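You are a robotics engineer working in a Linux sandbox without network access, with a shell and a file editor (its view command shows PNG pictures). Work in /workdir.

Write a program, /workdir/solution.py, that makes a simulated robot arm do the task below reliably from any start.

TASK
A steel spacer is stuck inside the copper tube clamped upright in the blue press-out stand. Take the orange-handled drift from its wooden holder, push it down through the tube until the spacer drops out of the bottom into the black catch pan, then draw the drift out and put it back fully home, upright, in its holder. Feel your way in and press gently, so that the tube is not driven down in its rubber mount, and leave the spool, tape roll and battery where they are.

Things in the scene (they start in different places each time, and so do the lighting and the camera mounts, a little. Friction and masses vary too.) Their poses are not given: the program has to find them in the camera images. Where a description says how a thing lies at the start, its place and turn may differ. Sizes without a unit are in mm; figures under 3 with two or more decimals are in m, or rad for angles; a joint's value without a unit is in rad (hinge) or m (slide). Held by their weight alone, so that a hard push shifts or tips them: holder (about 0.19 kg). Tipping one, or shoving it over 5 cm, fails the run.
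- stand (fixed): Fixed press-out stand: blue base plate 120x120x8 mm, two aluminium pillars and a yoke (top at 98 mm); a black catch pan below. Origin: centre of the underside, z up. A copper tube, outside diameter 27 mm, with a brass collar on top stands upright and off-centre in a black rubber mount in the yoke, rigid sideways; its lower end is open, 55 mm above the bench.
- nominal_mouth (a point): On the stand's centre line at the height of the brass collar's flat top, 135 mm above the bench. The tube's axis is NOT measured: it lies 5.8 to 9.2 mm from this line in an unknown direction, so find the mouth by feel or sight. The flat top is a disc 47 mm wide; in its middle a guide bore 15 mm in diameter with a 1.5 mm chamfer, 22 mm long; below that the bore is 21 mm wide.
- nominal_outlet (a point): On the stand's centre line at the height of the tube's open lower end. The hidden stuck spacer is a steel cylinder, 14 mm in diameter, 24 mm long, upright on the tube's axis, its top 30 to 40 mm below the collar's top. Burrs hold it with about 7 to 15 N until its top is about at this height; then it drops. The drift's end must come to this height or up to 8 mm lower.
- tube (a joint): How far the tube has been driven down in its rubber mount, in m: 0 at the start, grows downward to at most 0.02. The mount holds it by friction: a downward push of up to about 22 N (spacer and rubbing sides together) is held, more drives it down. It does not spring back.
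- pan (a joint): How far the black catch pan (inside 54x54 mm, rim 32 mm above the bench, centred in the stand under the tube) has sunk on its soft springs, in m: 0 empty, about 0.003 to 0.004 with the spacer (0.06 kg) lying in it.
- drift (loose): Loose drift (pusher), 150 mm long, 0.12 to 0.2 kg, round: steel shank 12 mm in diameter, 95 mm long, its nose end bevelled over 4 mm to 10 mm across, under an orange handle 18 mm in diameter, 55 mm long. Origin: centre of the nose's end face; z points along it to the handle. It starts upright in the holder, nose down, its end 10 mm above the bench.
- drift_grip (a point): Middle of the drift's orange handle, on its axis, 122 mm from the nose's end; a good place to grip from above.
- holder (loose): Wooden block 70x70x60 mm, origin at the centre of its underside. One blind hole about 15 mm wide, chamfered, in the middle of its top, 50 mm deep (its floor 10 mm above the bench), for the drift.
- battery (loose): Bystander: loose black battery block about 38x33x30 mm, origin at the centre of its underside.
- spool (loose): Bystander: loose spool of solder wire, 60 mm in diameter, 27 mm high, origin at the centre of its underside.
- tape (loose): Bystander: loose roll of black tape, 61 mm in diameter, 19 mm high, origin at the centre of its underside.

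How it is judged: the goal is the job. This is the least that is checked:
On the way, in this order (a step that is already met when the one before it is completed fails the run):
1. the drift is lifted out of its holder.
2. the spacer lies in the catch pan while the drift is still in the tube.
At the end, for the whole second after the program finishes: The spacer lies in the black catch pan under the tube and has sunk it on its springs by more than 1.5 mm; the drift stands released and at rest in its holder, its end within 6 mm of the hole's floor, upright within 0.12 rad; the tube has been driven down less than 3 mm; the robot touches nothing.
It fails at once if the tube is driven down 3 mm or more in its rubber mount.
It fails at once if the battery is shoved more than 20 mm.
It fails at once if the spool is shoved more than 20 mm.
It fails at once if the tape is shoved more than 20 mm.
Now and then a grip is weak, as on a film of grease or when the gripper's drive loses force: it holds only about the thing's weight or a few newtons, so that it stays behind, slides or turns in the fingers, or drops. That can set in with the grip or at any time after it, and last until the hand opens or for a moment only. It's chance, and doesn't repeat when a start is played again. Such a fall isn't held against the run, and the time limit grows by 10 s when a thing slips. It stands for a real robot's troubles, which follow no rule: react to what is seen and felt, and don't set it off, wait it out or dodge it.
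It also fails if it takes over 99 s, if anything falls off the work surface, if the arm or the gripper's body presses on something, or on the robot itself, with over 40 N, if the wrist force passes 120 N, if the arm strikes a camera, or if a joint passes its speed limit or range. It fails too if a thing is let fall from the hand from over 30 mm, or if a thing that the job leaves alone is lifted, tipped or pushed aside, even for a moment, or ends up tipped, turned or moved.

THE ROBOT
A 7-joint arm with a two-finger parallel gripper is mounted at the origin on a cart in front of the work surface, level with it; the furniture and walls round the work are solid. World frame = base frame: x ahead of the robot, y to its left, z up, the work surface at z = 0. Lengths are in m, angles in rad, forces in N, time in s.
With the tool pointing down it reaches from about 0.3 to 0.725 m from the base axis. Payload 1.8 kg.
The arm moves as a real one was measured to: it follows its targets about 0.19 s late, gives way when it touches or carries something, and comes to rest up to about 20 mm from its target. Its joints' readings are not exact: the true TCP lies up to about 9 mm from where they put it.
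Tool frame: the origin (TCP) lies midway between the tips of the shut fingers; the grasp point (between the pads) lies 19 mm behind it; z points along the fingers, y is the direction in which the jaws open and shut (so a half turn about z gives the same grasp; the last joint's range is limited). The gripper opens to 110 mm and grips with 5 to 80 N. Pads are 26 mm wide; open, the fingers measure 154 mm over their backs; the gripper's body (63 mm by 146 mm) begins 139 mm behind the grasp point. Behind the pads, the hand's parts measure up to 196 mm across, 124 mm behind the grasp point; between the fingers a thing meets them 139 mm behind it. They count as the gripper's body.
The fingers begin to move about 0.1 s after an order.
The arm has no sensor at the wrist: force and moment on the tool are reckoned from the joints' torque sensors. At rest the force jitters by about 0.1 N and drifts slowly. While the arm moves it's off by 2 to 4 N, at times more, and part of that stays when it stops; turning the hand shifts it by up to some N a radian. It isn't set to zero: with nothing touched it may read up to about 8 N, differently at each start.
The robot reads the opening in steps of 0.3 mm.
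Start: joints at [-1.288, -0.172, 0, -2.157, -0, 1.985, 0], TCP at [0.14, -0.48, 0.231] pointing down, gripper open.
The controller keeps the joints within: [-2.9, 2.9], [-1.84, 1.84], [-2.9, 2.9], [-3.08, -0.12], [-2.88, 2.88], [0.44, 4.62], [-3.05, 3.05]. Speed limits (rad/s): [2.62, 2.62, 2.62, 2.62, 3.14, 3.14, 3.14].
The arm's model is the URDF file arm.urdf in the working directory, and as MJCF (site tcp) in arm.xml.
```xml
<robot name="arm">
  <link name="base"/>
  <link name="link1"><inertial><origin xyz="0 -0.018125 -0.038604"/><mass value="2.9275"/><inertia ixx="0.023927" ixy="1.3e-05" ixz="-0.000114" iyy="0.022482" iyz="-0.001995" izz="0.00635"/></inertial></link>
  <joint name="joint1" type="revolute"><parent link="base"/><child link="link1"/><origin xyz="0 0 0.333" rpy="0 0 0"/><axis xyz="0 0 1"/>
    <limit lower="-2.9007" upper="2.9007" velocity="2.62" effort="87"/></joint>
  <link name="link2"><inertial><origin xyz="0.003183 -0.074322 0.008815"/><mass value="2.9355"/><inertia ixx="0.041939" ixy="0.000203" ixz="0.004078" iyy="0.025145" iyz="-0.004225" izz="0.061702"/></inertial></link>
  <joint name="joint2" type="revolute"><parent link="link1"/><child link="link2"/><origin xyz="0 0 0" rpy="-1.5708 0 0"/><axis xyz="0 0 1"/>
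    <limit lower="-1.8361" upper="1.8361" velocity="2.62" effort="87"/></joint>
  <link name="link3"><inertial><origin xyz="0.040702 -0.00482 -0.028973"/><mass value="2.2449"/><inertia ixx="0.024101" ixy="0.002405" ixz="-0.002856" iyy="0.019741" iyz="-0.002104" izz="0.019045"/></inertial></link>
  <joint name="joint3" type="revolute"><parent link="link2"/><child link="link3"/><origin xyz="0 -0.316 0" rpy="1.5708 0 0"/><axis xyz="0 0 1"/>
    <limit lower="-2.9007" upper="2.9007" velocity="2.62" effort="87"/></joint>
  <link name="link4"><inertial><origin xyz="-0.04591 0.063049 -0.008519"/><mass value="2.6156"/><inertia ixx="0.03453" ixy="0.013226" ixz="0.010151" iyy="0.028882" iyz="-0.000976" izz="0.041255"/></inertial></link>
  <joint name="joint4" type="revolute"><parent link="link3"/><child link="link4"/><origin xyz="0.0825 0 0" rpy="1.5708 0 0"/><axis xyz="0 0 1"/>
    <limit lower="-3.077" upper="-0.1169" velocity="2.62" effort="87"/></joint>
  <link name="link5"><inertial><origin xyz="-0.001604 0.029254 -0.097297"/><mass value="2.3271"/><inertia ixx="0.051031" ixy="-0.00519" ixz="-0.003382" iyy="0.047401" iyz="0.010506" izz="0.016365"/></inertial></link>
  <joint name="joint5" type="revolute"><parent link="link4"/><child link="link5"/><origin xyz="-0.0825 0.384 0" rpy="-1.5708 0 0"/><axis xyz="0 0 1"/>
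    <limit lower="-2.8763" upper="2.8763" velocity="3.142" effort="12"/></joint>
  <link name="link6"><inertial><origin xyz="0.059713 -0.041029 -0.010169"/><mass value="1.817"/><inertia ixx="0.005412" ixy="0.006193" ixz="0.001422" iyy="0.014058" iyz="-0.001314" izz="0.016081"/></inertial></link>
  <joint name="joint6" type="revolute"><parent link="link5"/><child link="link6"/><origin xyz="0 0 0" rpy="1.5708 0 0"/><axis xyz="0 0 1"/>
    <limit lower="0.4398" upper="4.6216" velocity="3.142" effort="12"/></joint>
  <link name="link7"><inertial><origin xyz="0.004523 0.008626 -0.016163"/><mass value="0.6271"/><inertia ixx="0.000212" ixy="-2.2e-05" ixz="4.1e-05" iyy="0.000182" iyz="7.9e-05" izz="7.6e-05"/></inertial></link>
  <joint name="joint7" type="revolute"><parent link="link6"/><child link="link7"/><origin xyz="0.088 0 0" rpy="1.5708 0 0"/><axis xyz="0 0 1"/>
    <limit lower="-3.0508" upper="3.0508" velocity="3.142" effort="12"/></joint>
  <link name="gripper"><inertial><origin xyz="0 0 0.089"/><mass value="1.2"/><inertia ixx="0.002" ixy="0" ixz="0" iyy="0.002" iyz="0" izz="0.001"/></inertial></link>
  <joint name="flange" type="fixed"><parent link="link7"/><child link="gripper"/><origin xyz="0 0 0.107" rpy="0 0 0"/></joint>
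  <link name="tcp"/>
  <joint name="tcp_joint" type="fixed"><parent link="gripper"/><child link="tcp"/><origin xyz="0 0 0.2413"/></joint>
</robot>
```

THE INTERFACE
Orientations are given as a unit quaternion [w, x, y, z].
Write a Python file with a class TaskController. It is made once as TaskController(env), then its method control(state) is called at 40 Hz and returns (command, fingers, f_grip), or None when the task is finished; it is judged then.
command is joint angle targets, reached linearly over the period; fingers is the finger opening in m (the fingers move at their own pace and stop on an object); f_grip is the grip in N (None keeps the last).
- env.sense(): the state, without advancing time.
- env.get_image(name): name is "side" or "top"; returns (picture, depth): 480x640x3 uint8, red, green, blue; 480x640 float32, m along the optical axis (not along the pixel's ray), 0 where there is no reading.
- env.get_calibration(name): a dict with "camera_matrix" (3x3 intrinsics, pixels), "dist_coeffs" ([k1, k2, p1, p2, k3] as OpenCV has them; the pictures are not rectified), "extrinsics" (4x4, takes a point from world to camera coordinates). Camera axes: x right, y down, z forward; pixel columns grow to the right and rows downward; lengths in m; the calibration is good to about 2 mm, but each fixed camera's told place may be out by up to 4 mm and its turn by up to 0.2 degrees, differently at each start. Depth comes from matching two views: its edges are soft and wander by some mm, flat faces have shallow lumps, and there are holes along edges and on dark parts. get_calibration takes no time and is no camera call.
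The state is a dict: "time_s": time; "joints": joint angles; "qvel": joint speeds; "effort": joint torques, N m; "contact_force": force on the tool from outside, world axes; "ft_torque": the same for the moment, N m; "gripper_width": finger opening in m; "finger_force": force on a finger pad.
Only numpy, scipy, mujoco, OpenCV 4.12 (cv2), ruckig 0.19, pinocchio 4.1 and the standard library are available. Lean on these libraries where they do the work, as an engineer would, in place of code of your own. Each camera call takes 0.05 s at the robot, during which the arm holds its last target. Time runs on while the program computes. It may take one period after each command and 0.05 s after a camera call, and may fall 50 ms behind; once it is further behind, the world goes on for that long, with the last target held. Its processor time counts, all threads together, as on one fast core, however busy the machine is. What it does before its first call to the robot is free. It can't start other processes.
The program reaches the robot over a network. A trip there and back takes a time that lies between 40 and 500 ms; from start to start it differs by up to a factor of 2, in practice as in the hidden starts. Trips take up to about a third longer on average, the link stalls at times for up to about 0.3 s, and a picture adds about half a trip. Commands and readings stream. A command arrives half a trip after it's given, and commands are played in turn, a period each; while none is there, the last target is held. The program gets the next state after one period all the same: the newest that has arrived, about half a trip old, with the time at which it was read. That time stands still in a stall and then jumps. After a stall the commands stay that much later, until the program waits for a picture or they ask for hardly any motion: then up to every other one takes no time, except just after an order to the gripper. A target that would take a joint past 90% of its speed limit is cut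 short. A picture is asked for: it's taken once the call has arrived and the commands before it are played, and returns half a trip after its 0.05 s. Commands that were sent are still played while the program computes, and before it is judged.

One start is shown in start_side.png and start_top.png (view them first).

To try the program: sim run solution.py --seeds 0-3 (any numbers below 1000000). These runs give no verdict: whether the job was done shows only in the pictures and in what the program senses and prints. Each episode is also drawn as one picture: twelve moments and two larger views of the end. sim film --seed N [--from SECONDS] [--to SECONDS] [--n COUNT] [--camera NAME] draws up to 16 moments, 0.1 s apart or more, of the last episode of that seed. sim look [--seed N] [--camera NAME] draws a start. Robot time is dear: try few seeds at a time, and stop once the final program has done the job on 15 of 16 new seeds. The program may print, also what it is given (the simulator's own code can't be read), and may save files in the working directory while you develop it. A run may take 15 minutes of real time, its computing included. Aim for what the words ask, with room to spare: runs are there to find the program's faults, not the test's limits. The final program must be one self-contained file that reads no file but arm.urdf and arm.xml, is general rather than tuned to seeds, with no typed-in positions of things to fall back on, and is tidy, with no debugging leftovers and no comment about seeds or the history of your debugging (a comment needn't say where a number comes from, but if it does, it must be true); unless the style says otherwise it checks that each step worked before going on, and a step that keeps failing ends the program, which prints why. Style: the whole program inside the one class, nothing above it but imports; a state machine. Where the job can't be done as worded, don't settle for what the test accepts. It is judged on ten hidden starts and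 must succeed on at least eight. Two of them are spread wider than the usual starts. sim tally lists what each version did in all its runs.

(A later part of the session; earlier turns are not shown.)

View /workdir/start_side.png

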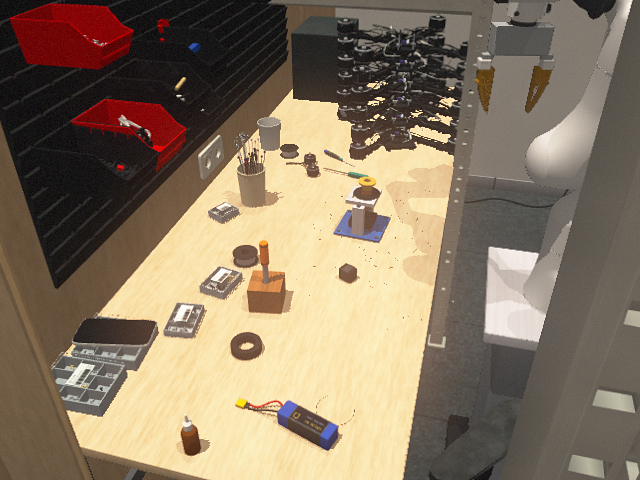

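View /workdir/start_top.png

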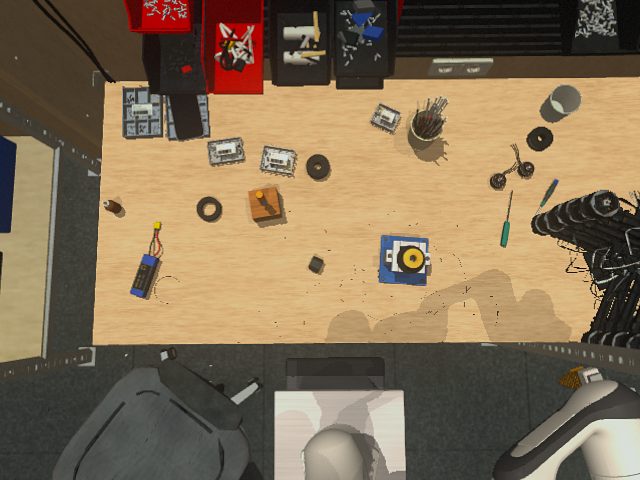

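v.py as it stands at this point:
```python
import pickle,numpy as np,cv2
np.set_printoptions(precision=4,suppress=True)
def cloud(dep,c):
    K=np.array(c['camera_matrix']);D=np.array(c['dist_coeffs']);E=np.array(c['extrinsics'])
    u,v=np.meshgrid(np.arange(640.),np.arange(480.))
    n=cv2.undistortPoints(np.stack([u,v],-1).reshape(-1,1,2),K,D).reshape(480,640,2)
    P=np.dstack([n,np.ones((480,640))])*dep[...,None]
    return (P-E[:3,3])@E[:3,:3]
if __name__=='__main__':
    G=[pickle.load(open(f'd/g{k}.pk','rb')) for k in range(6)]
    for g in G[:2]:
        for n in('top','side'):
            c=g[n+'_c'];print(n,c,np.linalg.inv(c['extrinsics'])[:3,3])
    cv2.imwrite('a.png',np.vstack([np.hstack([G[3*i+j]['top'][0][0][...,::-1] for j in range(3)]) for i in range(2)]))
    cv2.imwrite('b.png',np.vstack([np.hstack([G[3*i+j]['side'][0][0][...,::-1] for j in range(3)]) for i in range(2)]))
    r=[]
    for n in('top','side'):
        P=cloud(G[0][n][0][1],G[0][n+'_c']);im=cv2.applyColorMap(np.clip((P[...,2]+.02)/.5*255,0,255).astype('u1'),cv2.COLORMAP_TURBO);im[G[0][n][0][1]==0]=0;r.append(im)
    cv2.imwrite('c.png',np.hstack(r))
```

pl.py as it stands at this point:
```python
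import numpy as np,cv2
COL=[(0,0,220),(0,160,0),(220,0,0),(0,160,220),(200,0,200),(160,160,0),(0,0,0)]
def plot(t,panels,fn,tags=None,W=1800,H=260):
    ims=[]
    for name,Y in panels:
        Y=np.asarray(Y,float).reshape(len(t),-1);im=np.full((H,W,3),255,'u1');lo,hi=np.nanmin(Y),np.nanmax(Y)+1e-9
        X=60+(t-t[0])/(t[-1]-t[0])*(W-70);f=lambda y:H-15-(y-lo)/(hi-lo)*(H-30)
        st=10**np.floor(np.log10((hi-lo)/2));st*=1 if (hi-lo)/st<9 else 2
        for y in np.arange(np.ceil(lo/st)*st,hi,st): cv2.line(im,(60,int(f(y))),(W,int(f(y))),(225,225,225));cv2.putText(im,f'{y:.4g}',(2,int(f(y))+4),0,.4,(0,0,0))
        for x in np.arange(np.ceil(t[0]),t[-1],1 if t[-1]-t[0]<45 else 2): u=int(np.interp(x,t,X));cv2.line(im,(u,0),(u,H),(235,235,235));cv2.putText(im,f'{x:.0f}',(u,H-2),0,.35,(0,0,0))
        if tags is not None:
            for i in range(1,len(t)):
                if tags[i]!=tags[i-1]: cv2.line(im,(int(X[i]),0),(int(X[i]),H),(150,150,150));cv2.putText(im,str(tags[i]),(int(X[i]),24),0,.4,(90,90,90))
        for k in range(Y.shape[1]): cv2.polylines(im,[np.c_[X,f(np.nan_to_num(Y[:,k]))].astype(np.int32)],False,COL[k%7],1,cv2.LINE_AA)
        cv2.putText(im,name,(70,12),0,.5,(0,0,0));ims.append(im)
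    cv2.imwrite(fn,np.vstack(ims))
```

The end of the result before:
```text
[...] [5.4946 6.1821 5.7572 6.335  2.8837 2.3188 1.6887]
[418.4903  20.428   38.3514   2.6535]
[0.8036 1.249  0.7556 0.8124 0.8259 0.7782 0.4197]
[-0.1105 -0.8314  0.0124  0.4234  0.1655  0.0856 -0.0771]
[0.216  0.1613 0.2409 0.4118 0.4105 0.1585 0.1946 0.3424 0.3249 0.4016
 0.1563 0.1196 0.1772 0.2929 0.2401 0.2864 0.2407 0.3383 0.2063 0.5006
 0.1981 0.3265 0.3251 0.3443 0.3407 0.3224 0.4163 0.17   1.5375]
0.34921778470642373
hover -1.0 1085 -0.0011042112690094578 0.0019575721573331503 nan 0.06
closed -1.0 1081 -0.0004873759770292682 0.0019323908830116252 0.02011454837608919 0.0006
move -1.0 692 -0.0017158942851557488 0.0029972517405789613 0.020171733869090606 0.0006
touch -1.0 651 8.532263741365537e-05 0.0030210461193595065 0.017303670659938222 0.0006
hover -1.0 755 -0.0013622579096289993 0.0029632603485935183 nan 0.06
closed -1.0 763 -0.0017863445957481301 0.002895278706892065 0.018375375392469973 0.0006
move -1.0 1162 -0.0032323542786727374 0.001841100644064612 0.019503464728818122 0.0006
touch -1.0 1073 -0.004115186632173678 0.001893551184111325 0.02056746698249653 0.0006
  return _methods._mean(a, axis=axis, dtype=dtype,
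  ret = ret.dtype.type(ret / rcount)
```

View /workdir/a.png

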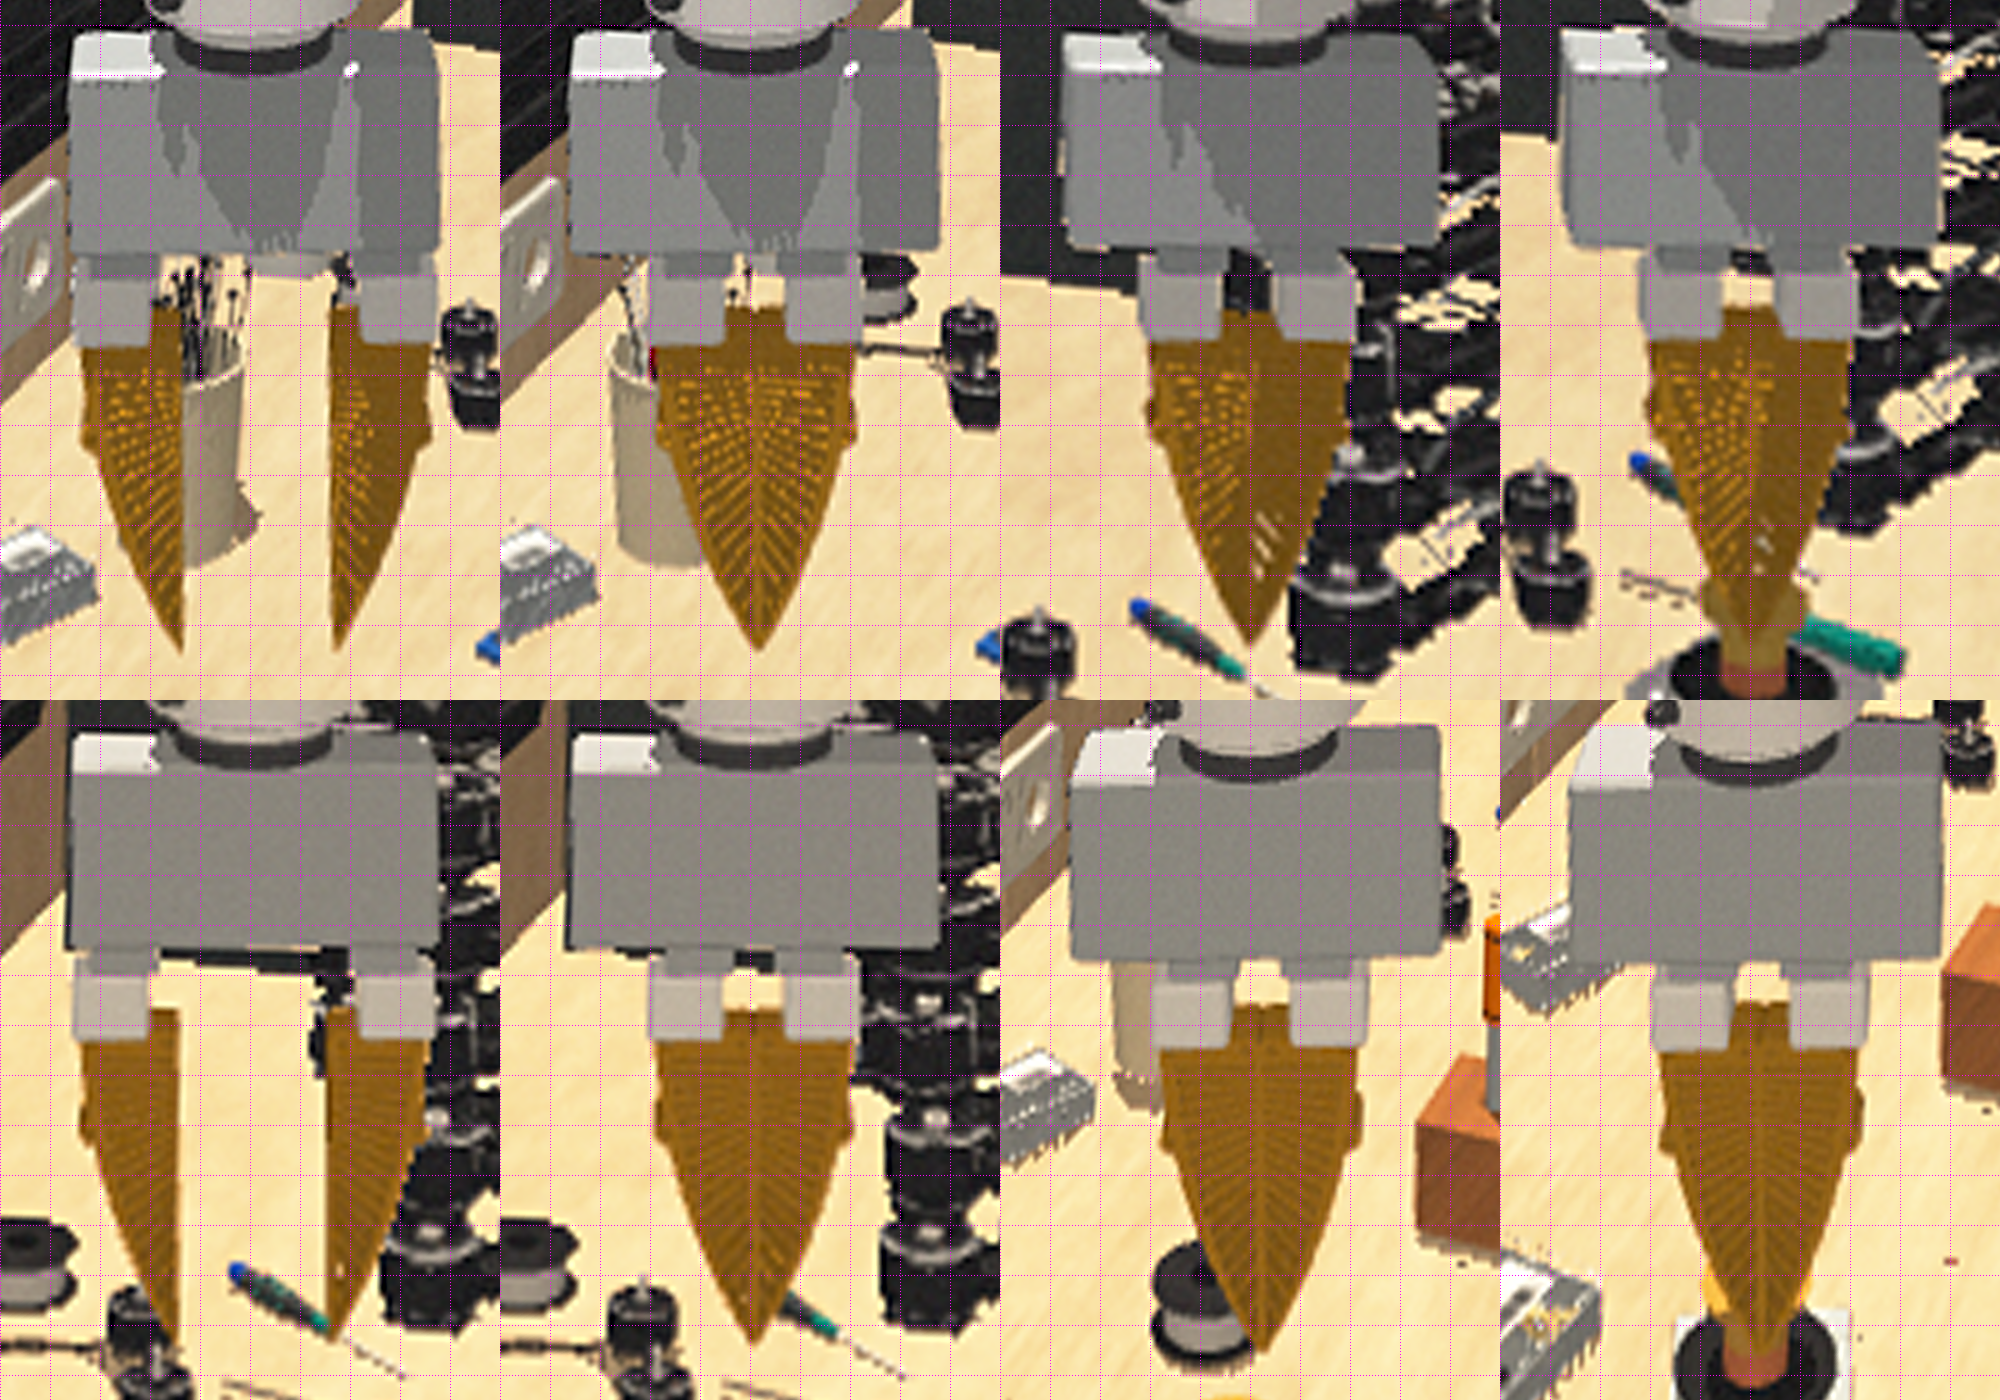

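```bash
cd /workdir; cat > solution.py <<'E'
import cv2
import mujoco
import numpy as np
import ruckig
from scipy import ndimage
from scipy.spatial.transform import Rotation


class TaskController:
    """Presses the stuck spacer out of the tube with the drift and puts the drift back."""

    DT = 0.025
    UP = np.array([0.0, 0.0, 1.0])

    # The things, in m.
    MOUTH_Z, OUTLET_Z, COLLAR_RADIUS = 0.135, 0.055, 0.0235
    HOLDER_Z, FLOOR_Z, HOLDER_HALF = 0.060, 0.010, 0.035
    SHANK_LENGTH, DRIFT_LENGTH = 0.095, 0.150
    SHANK_RADIUS, HANDLE_RADIUS = 0.006, 0.009
    REACH = 0.105            # TCP to nose
    DRIFT_WEIGHT = 1.6       # N

    # The arm's servo, fitted to logged motion.
    JOINT_STIFFNESS = np.array([38.0, 30.4, 45.3, 29.4, 30.3, 22.6, 13.5])
    JOINT_DAMPING = np.array([5.5, 6.2, 5.8, 6.3, 2.9, 2.3, 1.7])
    FLANGE_STIFFNESS = np.repeat([418.0, 20.4], 3)
    FLANGE_DAMPING = np.repeat([38.4, 2.65], 3)
    FRICTION = np.array([0.80, 1.25, 0.76, 0.81, 0.83, 0.78, 0.42])
    TORQUE_BIAS = np.array([-0.11, -0.83, 0.01, 0.42, 0.17, 0.09, -0.08])
    FLANGE_SAG = 1.54        # N

    OPEN, GRIP_FORCE = 0.05, 70.0

    def __init__(self, env):
        self.env = env
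        self.model = mujoco.MjModel.from_xml_path("arm.xml")
        self.model.opt.gravity[:] = 0
        self.data = mujoco.MjData(self.model)
        self.cameras = {name: self.load_camera(name) for name in ("side", "top")}
        self.state = env.sense()
        self.q = np.array(self.state["joints"])
        self.qvel = np.zeros(7)
        self.slide = np.zeros(7)
        self.p, self.R = self.kinematics(self.q)[:2]
        self.command = self.q.copy()
        self.fingers, self.grip = self.OPEN, 10.0
        self.load = 0.0
        self.push = 0.0
        self.offset = np.zeros(3)
        self.phase = "survey"
        self.steps = self.survey()

    def control(self, state):
        self.state = state
        while True:
            try:
                next(self.steps)
                return self.servo(), self.fingers, self.grip
            except StopIteration as end:
                if end.value is None:
                    return None
                self.phase = end.value
                self.steps = getattr(self, self.phase)()

    # ------------------------------------------------------------------ states

    def survey(self):
        self.find_things()
        yield from self.move(np.array([0.42, -0.16, 0.26]), self.facing(self.hole), 0.35)
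        return "pick"

    def pick(self):
        self.nose = self.hole - self.UP * 0.05
        grasp = self.nose + self.UP * self.REACH
        yield from self.move(grasp + self.UP * 0.08, self.facing(grasp), 0.3)
        yield from self.look()
        self.offset = self.find_hand() - self.tcp()[0]
        yield from self.move(grasp + self.UP * 0.06 - self.offset, speed=0.08)
        yield from self.move(grasp - self.offset, speed=0.08)
        yield from self.look()
        hand = self.find_hand()
        yield from self.move(self.p + grasp - hand, speed=0.03)
        for self.fingers in np.linspace(self.OPEN, 0.01, 30):
            yield
        self.fingers, self.grip = 0.0, self.GRIP_FORCE
        yield from self.hold(0.3)
        yield from self.look()
        self.nose_offset = self.nose - (self.tcp()[0] - self.UP * self.REACH)
        self.load = self.DRIFT_WEIGHT
        yield from self.move(self.p + self.UP * 0.03, speed=0.06)
        yield from self.look()
        yield from self.move(self.p + self.UP * 0.135, speed=0.2)
        yield from self.move(self.mouth + self.UP * (0.04 + self.REACH) - self.nose_offset, self.facing(self.mouth), 0.25)
        yield from self.look()
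        yield from self.move(self.p - self.UP * 0.03, speed=0.08)
        for _ in range(2):
            yield from self.look()
            z = self.nose_now()[2]
            nose = self.at_height(self.find_drift(self.nose_now())[0], z)
            self.nose_offset += nose - self.nose_now()
            yield from self.move(self.p + (self.mouth - nose) * [1, 1, 0], speed=0.03)
        ok = yield from self.feel(self.MOUTH_Z - 0.015, 0.015, 9)
        yield from self.look()
        if ok:
            yield from self.feel(0.075, 0.012, 19)
            yield from self.look()
            yield from self.feel(0.052, 0.008, 19)
            yield from self.look()
        self.push = 0
        yield from self.move(self.p + self.UP * 0.13, speed=0.06)
        yield from self.look()
        yield from self.move(self.hole + self.UP * (0.11 + self.REACH) - self.nose_offset, self.facing(self.hole), 0.25)
        yield from self.move(self.p - self.UP * 0.1, speed=0.15)
        yield from self.look()

    # ------------------------------------------------------------------ motion

    def kinematics(self, q):
        """TCP position and rotation, and the Jacobians of TCP and flange."""
        model, data = self.model, self.data
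        data.qpos[:] = q
        mujoco.mj_kinematics(model, data)
        mujoco.mj_comPos(model, data)
        tip, flange = np.zeros((2, 6, 7))
        mujoco.mj_jacSite(model, data, tip[:3], tip[3:], model.site("tcp").id)
        mujoco.mj_jacBody(model, data, flange[:3], flange[3:], model.body("gripper").id)
        return data.site("tcp").xpos.copy(), data.site("tcp").xmat.reshape(3, 3).copy(), tip, flange

    def inverse(self, p, R, q, iterations=3):
        """Joint angles near q for a TCP pose, with the elbow drawn to upright."""
        for _ in range(iterations):
            at, turned, jac, _ = self.kinematics(q)
            error = np.r_[p - at, Rotation.from_matrix(R @ turned.T).as_rotvec(), -0.02 * q[2]]
            rows = np.vstack([jac, 0.02 * np.eye(7)[2]])
            q = q + np.linalg.solve(rows.T @ rows + 1e-6 * np.eye(7), rows.T @ error)
        return q

    def servo(self):
        """The joint targets that make the soft, sticky arm follow the reference pose."""
        q = self.inverse(self.p, self.R, self.q)
        qvel = (q - self.q) / self.DT
        qacc = np.clip((qvel - self.qvel) / self.DT, -4, 4)
        self.q, self.qvel = q, qvel
        moving = np.abs(qvel) > 0.001
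        if moving.any():
            self.slide += np.where(moving, np.clip(np.sign(qvel) - self.slide, -0.5, 0.5), -0.1 * self.slide)
        _, _, tip, flange = self.kinematics(q)
        stiffness = np.diag(self.JOINT_STIFFNESS) + flange.T * self.FLANGE_STIFFNESS @ flange
        damping = np.diag(self.JOINT_DAMPING) + flange.T * self.FLANGE_DAMPING @ flange
        self.data.qvel[:], self.data.qacc[:] = qvel, qacc
        mujoco.mj_inverse(self.model, self.data)
        torque = (self.data.qfrc_inverse + damping @ qvel + self.FRICTION * self.slide + self.TORQUE_BIAS
                  + flange[2] * self.FLANGE_SAG + tip[2] * self.load)
        give = np.linalg.solve(stiffness, tip[2])
        self.spring = 1 / (tip[2] @ give)
        straight = np.linalg.pinv(tip)[:, 2] / self.spring
        self.command = q + np.linalg.solve(stiffness, torque) - (give - straight) * self.push
        return self.command

    def tcp(self):
        return self.kinematics(self.state["joints"])[:2]

    def nose_now(self):
        p, R = self.tcp()
        return p + R[:, 2] * self.REACH + self.nose_offset

    def facing(self, place):
        """Tool rotation: pointing down, the jaws opening across the side camera's view."""
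        toward, across = self.view_axes(place)
        return np.c_[-toward, across, -self.UP]

    def hold(self, seconds):
        for _ in range(round(seconds / self.DT)):
            yield

    def move(self, p, R=None, speed=0.1):
        """Takes the reference pose along a straight line."""
        p0, R0 = self.p, self.R
        turn = Rotation.from_matrix((R0 if R is None else R) @ R0.T).as_rotvec()
        length = max(np.linalg.norm(p - p0), 0.25 * np.linalg.norm(turn), 1e-6)
        limits, path = ruckig.InputParameter(1), ruckig.Trajectory(1)
        limits.target_position = [length]
        limits.max_velocity, limits.max_acceleration, limits.max_jerk = [speed], [3 * speed], [15 * speed]
        ruckig.Ruckig(1).calculate(limits, path)
        for t in np.linspace(0, path.duration, int(path.duration / self.DT) + 2)[1:]:
            share = path.at_time(t)[0][0] / length
            self.p = p0 + share * (p - p0)
            self.R = Rotation.from_rotvec(share * turn).as_matrix() @ R0
            yield

    def feel(self, height, speed, limit):
        """Lowers the nose to a height with at most `limit` N; False if it is blocked."""
        stalled, best = 0, np.inf
        while stalled < 40:
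            z = self.nose_now()[2]
            if z < height:
                return True
            lead = self.tcp()[0][2] - self.p[2]
            self.p = self.p - self.UP * np.clip(0.3 * (limit / self.spring - lead), 0, speed * self.DT)
            self.push += 0.1 * (max(0, (lead - 0.25 * speed) * self.spring) - self.push)
            stalled, best = (0, z) if z < best - 0.0007 else (stalled + (lead * self.spring > limit - 1), best)
            yield
        return False

    # ------------------------------------------------------------------ cameras

    def load_camera(self, name):
        told = self.env.get_calibration(name)
        matrix, distortion = np.array(told["camera_matrix"]), np.array(told["dist_coeffs"])
        pose = np.linalg.inv(told["extrinsics"])
        pixels = np.dstack(np.meshgrid(np.arange(640.0), np.arange(480.0)))
        flat = cv2.undistortPoints(pixels.reshape(-1, 1, 2), matrix, distortion).reshape(480, 640, 2)
        rays = np.dstack([flat, np.ones((480, 640))]) @ pose[:3, :3].T
        return dict(matrix=matrix, distortion=distortion, turn=pose[:3, :3], eye=pose[:3, 3],
                    rays=rays.astype(np.float32))

    def shoot(self, name):
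        camera = self.cameras[name]
        camera["picture"], camera["depth"] = self.env.get_image(name)
        camera["smooth"] = cv2.GaussianBlur(camera["picture"].astype(np.float32), (5, 5), 0.7)
        self.state = self.env.sense()

    def look(self):
        """Lets the arm come to rest and takes a side picture."""
        yield from self.hold(0.25)
        self.shoot("side")

    def cloud(self, name):
        camera = self.cameras[name]
        return camera["rays"] * camera["depth"][..., None] + camera["eye"].astype(np.float32)

    def project(self, points, name="side"):
        camera = self.cameras[name]
        local = (np.reshape(points, (-1, 3)) - camera["eye"]) @ camera["turn"]
        pixels = cv2.projectPoints(local, np.zeros(3), np.zeros(3), camera["matrix"], camera["distortion"])[0]
        return pixels.reshape(np.shape(points)[:-1] + (2,))

    def view_axes(self, place):
        """Level unit vectors at a place: toward the side camera, and across its view."""
        toward = (self.cameras["side"]["eye"] - place) * [1, 1, 0]
        toward /= np.linalg.norm(toward)
        return toward, np.cross(self.UP, toward)

    def at_height(self, point, z, name="side"):
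        """The point at height z on the camera's line of sight through `point`."""
        ray = point - self.cameras[name]["eye"]
        return point + ray * (z - point[2]) / ray[2]

    def abreast(self, point, place):
        """The point on the side camera's line of sight through `point` that is as far off as `place`."""
        ray, toward = point - self.cameras["side"]["eye"], self.view_axes(place)[0]
        return point + ray * ((place - point) @ toward) / (ray @ toward)

    # ------------------------------------------------------------------ finding things

    @staticmethod
    def edge(start, end, count):
        """Points on a straight edge, each with its direction: rows of (point, tangent)."""
        points = np.linspace(start, end, count + 2)[1:-1]
        return np.hstack([points, np.tile(np.subtract(end, start), (count, 1))])

    @staticmethod
    def arc(centre, radius, angles):
        """The same for a level circle."""
        c, s = np.cos(angles), np.sin(angles)
        return np.c_[centre + radius * np.c_[c, s, 0 * c], -s, c, 0 * c]

    def match(self, outline, origin, frames, span, patches=(), name="side"):
        """Slides and turns an outline over the picture until it lies on the edges there."""
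        image = self.cameras[name]["smooth"]
        centre = self.project(origin, name)
        probe = np.c_[self.view_axes(origin)[1], self.UP if name == "side" else self.view_axes(origin)[0]]
        metres = probe @ np.linalg.inv((self.project(origin + 0.001 * probe.T, name) - centre).T / 0.001)

        def sample(pixels, shifts):
            where = (shifts[:, None] + pixels).astype(np.float32)
            return cv2.remap(image, where, None, cv2.INTER_LINEAR, borderMode=cv2.BORDER_REPLICATE)

        def best(origin, frames, span, step):
            shifts = np.dstack(np.meshgrid(*[np.arange(-s, s + step / 2, step) for s in span])).reshape(-1, 2)
            scores = []
            for frame in frames:
                points = origin + outline[:, :3] @ frame.T
                pixels = self.project(points, name)
                along = self.project(points + 0.001 * outline[:, 3:] @ frame.T, name) - pixels
                normal = 0.8 * along[:, ::-1] * [1, -1] / np.linalg.norm(along, axis=1, keepdims=True)
                jump = cv2.transform((sample(pixels + normal, shifts) - sample(pixels - normal, shifts)) ** 2, np.ones((1, 3)))
                score = np.log1p(np.sqrt(jump) / 40).mean(1)
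                for spots, test in patches if step >= 1 else ():
                    score += test(sample(self.project(origin + spots @ frame.T, name), shifts)).mean(1)
                scores.append(score)
            i, j = np.unravel_index(np.argmax(scores), np.shape(scores))
            return origin + metres @ shifts[j], i, scores[i][j]

        origin, i, _ = best(origin, frames, np.ceil(np.array(span) / np.linalg.norm(metres, axis=0)), 1.0)
        origin, j, _ = best(origin, frames[max(0, i - 1):i + 2], (1.5, 1.5), 0.3)
        frame = frames[max(0, i - 1) + j]
        origin, _, score = best(origin, [frame], (0.5, 0.5), 0.1)
        return origin, frame, score

    @staticmethod
    def is_orange(rgb):
        r, g, b = np.moveaxis(rgb, -1, 0)
        return (r > 50) & (b < 0.3 * r) & (g - b < 0.56 * (r - b))

    @staticmethod
    def is_steel(rgb):
        r, g, b = np.moveaxis(rgb, -1, 0)
        return (g > 55) & (np.abs(r - b) < 0.17 * g)

    def find_things(self):
        """Levels both cameras on the bench, then finds the tube's mouth and the holder's hole."""
        for name in ("side", "top"):
            self.shoot(name)
            x, y, z = np.moveaxis(self.cloud(name), -1, 0)
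            bench = (x > 0.3) & (x < 0.73) & (np.abs(y) < 0.42)
            self.cameras[name]["eye"][2] -= np.median(z[bench & (np.abs(z) < 0.015)])
        cloud = self.cloud("top")
        hue, saturation, value = cv2.split(cv2.cvtColor(self.cameras["top"]["picture"], cv2.COLOR_RGB2HSV))
        z = cloud[..., 2]
        blue = bench & (np.abs(hue - 107.0) < 14) & (saturation > 90) & (z < 0.04)
        warm = bench & (hue < 42) & (saturation > 110) & (value > 60)
        plate = self.blob(ndimage.binary_dilation(blue, iterations=6), cloud, blue)
        near = np.linalg.norm(cloud[..., :2] - plate[:2], axis=2) < 0.085
        mouth = self.blob(warm & near & (np.abs(z - self.MOUTH_Z) < 0.025), cloud)
        near = np.linalg.norm(cloud[..., :2] - mouth[:2], axis=2) < 0.075
        hole = self.blob(warm & ~near & (z > 0.045) & (z < 0.18), cloud)
        mouth = self.find_mouth(self.at_height(mouth, self.MOUTH_Z, "top"), "top")
        hole, self.holder_turn = self.find_hole(self.at_height(hole, self.HOLDER_Z, "top"), np.arange(0, 1.57, 0.06), "top")
        self.mouth = self.find_mouth(mouth, "side")
        self.hole, self.holder_turn = self.find_hole(hole, self.holder_turn + np.arange(-0.04, 0.05, 0.02), "side")

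    @staticmethod
    def blob(mask, cloud, among=True):
        labels, _ = ndimage.label(mask)
        largest = np.argmax(np.bincount(labels[mask & among]))
        return np.median(cloud[(labels == largest) & among], axis=0).astype(float)

    def find_mouth(self, guess, name):
        ring = np.linspace(0, 2 * np.pi, 48, endpoint=False)
        outline = np.vstack([self.arc(np.zeros(3), self.COLLAR_RADIUS, ring), self.arc(np.zeros(3), 0.008, ring[::4])])
        spots = self.arc(np.zeros(3), 0.017, ring[::3])[:, :3]
        brass = lambda rgb: (rgb[..., 0] > 90) & (rgb[..., 2] < 0.55 * rgb[..., 1])
        found = self.match(outline, guess, [np.eye(3)], (0.014, 0.011), [(spots, brass)], name)[0]
        return self.at_height(found, self.MOUTH_Z, name)

    def find_hole(self, guess, turns, name):
        corners = self.HOLDER_HALF * np.array([[1, 1, 0], [-1, 1, 0], [-1, -1, 0], [1, -1, 0], [1, 1, 0]])
        outline = np.vstack([self.edge(a, b, 16) for a, b in zip(corners, corners[1:])])
        frames = Rotation.from_rotvec(np.outer(turns, self.UP)).as_matrix()
        found, frame, _ = self.match(outline, guess, frames, (0.014, 0.012), name=name)
        return self.at_height(found, self.HOLDER_Z, name), np.arctan2(frame[1, 0], frame[0, 0])

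    def find_hand(self):
        """The TCP as the side camera sees it: outline for the direction, the body's face for the distance."""
        p, R = self.tcp()
        p, frame = p + self.offset, R * [-1, 1, -1]
        gap = self.state["gripper_width"] / 2
        back = [(0.0015, -0.004), (0.011, 0.0155), (0.020, 0.0355), (0.028, 0.0555), (0.035, 0.075)]
        edges = []
        for side in (-1, 1):
            at = lambda out, up: (0.02, side * (gap + out), up)
            edges += [self.edge(at(*a), at(*b), 5) for a, b in zip(back, back[1:])]
            edges += [self.edge(at(0, 0.0), at(0, 0.11), 20), self.edge(at(0.014, 0.117), at(0.04, 0.117), 10),
                      self.edge((0.0315, side * 0.05, 0.158), (0.0315, side * 0.073, 0.158), 4)]
        found = self.match(np.vstack(edges), p, [frame], (0.018, 0.018))[0]
        face = found + np.array([(0.0315, b, h) for b in np.linspace(-0.055, 0.055, 40)
                                 for h in np.linspace(0.17, 0.21, 14)]) @ frame.T
        u, v = np.clip(np.rint(self.project(face)).astype(int), 0, [639, 479]).T
        nearer = (self.cloud("side")[v, u] - found) @ frame[:, 0] - 0.0315
        nearer = nearer[np.abs(nearer) < 0.025]
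        return self.abreast(found, found + frame[:, 0] * (np.median(nearer) if len(nearer) > 50 else 0))

    def find_drift(self, guess, buried=0.0, span=(0.015, 0.015)):
        """The nose of the upright drift, as far from the side camera as `guess`."""
        r, s, low, high = self.HANDLE_RADIUS, self.SHANK_RADIUS, self.SHANK_LENGTH, self.DRIFT_LENGTH
        front = np.linspace(-1.1, 1.1, 8)
        edges = [self.arc(self.UP * low, r, front), self.arc(self.UP * high, r, front + np.pi)]
        for side in (-1, 1):
            edges.append(self.edge((0, side * r, low), (0, side * r, high), 8))
            if buried < 0.075:
                edges.append(self.edge((0, side * s, buried + 0.004), (0, side * s, low - 0.005), 14))
        if not buried:
            edges.append(self.arc(np.zeros(3), 0.005, front))
        column = lambda a, b: np.array([(0, y, z) for y in (-0.002, 0.002) for z in np.linspace(a, b, 10)])
        patches = [(column(low, high), self.is_orange)]
        if buried < 0.075:
            patches.append((column(buried + 0.002, low - 0.01), lambda rgb: 0.5 * self.is_steel(rgb)))
        toward, across = self.view_axes(guess)
        frames = Rotation.from_rotvec(np.outer(np.arange(-0.06, 0.061, 0.01), toward)).as_matrix() @ np.c_[toward, across, self.UP]
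        return self.match(np.vstack(edges), guess, frames, span, patches)
E
cat > devtail.py <<'E'

import pickle,os,time
_Base=TaskController
class TaskController(_Base):
    def __init__(s,env):
        s._o={'log':[],'pics':[],'fits':[],'notes':[]};s._cal={n:env.get_calibration(n) for n in('side','top')};s._o['cal']=s._cal
        s._id='%05d'%(int(abs(s._cal['side']['extrinsics'][0][3])*1e8)%100000);print('id',s._id)
        super().__init__(env)
    def shoot(s,name):
        super().shoot(name);c=s.cameras[name]
        s._o['pics'].append(dict(name=name,im=c['picture'],dep=c['depth'],st=s.state,phase=s.phase,eye=c['eye'],offset=s.offset.copy(),nose=s.nose_now() if hasattr(s,'nose_offset') else None))
    def match(s,outline,origin,frames,span,patches=(),name='side'):
        r=super().match(outline,origin,frames,span,patches,name)
        k=max(i for i,p in enumerate(s._o['pics']) if p['name']==name)
        s._o['fits'].append((k,s.project(r[0]+outline[:,:3]@r[1].T,name),r[2],r[0]-origin))
        return r
    def _save(s): pickle.dump(s._o,open(f'/workdir/d/r{s._id}.pk','wb'))
    def control(s,st):
        ph=s.phase
        try: r=super().control(st)
        except Exception:
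            s._save();raise
        s._o['log'].append(dict(st,q=s.q.copy(),cmd=s.command.copy(),tag=s.phase,p=s.tcp()[0],pc=s.p.copy(),push=s.push,spring=getattr(s,'spring',0),nose=s.nose_now() if hasattr(s,'nose_offset') else np.full(3,np.nan),fingers=s.fingers))
        s._o['mouth']=getattr(s,'mouth',None);s._o['hole']=getattr(s,'hole',None)
        if r is None or (st['time_s']>97 and len(s._o['log'])%40==0): s._save()
        return r
E
cat > show.py <<'E'
import sys;from v import *;from pl import *
o=pickle.load(open(f'd/r{sys.argv[1]}.pk','rb'));L=o['log']
if len(sys.argv)>2: L=[l for l in L if float(sys.argv[2])<l['time_s']<float(sys.argv[3])]
A=lambda n:np.array([l[n] for l in L]);t=A('time_s')
if len(L)>2:
  n=A('nose');ref=np.where((np.linalg.norm(n[:,:2]-o['mouth'][:2],axis=1)<.08)[:,None],o['mouth'],o['hole'])
  plot(t,[('p-pc mm',np.clip((A('p')-A('pc'))*1e3,-10,25)),('nose z',n[:,2]*1e3),('nose xy - hole',np.clip((n-ref)[:,:2]*1e3,-8,8)),('F, push',np.c_[A('contact_force')-A('contact_force')[0],A('push')]),('width, finger force',np.c_[A('gripper_width')*1e3,A('finger_force')])],'p.png',A('tag'))
T=[]
for k,p in enumerate(o['pics']):
    F=[f for f in o['fits'] if f[0]==k]
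    if len(sys.argv)>2 and not float(sys.argv[2])<p['st']['time_s']<float(sys.argv[3]): continue
    groups=[[f] for f in F] if k<2 else [F]
    for g in groups:
        if not g: continue
        a=np.vstack([f[1] for f in g]);u,v=((a.min(0)+a.max(0))/2).astype(int);im=np.pad(p['im'],((100,100),(100,100),(0,0)))
        cr=cv2.resize(im[v+25:v+175,u+65:u+135,::-1],None,fx=3.4,fy=3.4,interpolation=cv2.INTER_CUBIC)
        for x,y in a: cv2.circle(cr,(int((x-u+35.5)*3.4),int((y-v+75.5)*3.4)),1,(255,0,255),-1)
        cv2.putText(cr,f"{p['st']['time_s']:.1f} {p['phase']}",(2,14),0,.5,(255,0,0),2);cv2.putText(cr,' '.join(f'{f[2]:.2f}' for f in g),(2,30),0,.5,(255,0,0),2);T.append(cr)
T=T[:24]
while len(T)%8: T.append(T[0]*0)
cv2.imwrite('i.png',np.vstack([np.hstack(T[i:i+8]) for i in range(0,len(T),8)]))
E
cat > off.py <<'E'
from v import *;import solution,time
T=[]
for k in range(6):
    g=pickle.load(open(f'd/g{k}.pk','rb'))
    class E:
        def sense(s):return g['s0']
        def get_calibration(s,n):return g[n+'_c']
        def get_image(s,n):return g[n][0]
    c=solution.TaskController(E());m0=c.match;r=[]
    def m(o,origin,fr,span,patches=(),name='side'):
        x=m0(o,origin,fr,span,patches,name);a=c.project(x[0]+o[:,:3]@x[1].T,name);u,v=a.mean(0).astype(int)
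        cr=cv2.resize(c.cameras[name]['picture'][v-30:v+30,u-25:u+25,::-1],None,fx=6,fy=5,interpolation=cv2.INTER_CUBIC)
        for X,Y in a: cv2.circle(cr,(int((X-u+25.5)*6),int((Y-v+30.5)*5)),1,(255,0,255),-1)
        r.append(cr);print(name,(x[0]-origin)*1e3,round(x[2],2));return x
    c.match=m;t=time.time();c.find_things();n,f,s=c.find_drift(c.hole-[0,0,.05],.05);print(c.mouth,c.hole,time.time()-t,f[:,2],c.facing(c.hole)[:,1]);T.append(np.vstack(r))
cv2.imwrite('a.png',np.hstack(T))
E
python off.py
```

View /workdir/a.png

```text
top [-0.2263  0.483   0.    ] 1.34
top [6.7518 6.9027 0.    ] 1.0
side [ 3.4588  1.0815 -1.0334] 0.99
side [ 2.1324  0.903  -1.3026] 1.06
side [0.5508 0.2349 0.3582] 1.24
[ 0.6324 -0.1571  0.135 ] [0.5886 0.2755 0.06  ] 0.06592702865600586 [-0.0092 -0.0039  1.    ] [-0.9198 -0.3923  0.    ]
top [-1.1997 -0.9371  0.    ] 1.36
top [ 5.7212 -0.4141  0.    ] 1.0
side [ 0.9998  0.4191 -2.7283] 1.05
side [-1.2433 -0.3577 -0.2387] 1.12
side [0.7742 0.2219 0.5794] 1.32
[0.5937 0.1947 0.135 ] [ 0.5661 -0.136   0.06  ] 0.06147623062133789 [-0.0096 -0.0028  1.    ] [-0.9613 -0.2755  0.    ]
top [-0.4641  0.2412  0.    ] 1.32
top [4.947  4.4704 0.    ] 0.94
side [-3.2832 -0.791  -1.9949] 0.96
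side [-3.274  -1.3469 -2.7797] 1.02
side [0. 0. 0.] 1.23
[ 0.5229 -0.2017  0.135 ] [0.5973 0.1618 0.06  ] 0.061895132064819336 [0. 0. 1.] [-0.9261 -0.3773  0.    ]
top [-0.7009 -0.2284  0.    ] 1.3
top [ 4.5664 -5.259   0.    ] 1.05
side [-0.3587 -0.1392  3.4509] 1.02
side [-0.2605 -0.0685  2.9985] 1.1
side [-0.7624 -0.2004 -0.0043] 1.33
[0.5686 0.2379 0.135 ] [ 0.5564 -0.1343  0.06  ] 0.06119370460510254 [0.0097 0.0025 1.    ] [-0.9671 -0.2542  0.    ]
top [-1.4191 -0.2366  0.    ] 1.42
top [ 3.922  -5.1476  0.    ] 1.14
side [0. 0. 0.] 1.16
side [ 1.5522  0.3456 -0.9167] 1.27
side [-0.7913 -0.1772  0.0032] 1.45
[0.5005 0.2222 0.135 ] [ 0.5365 -0.2196  0.06  ] 0.06038928031921387 [0.0098 0.0022 1.    ] [-0.9758 -0.2185  0.    ]
top [1.6725 0.3863 0.    ] 1.32
top [3.8211 3.5795 0.    ] 1.08
side [4.5184 1.5738 0.8267] 0.99
side [3.6799 1.451  2.3268] 1.05
side [-1.0477 -0.4177 -0.3278] 1.14
[ 0.6475 -0.1031  0.135 ] [0.6043 0.1472 0.06  ] 0.0626530647277832 [0.0093 0.0037 1.    ] [-0.9289 -0.3703  0.    ]
```

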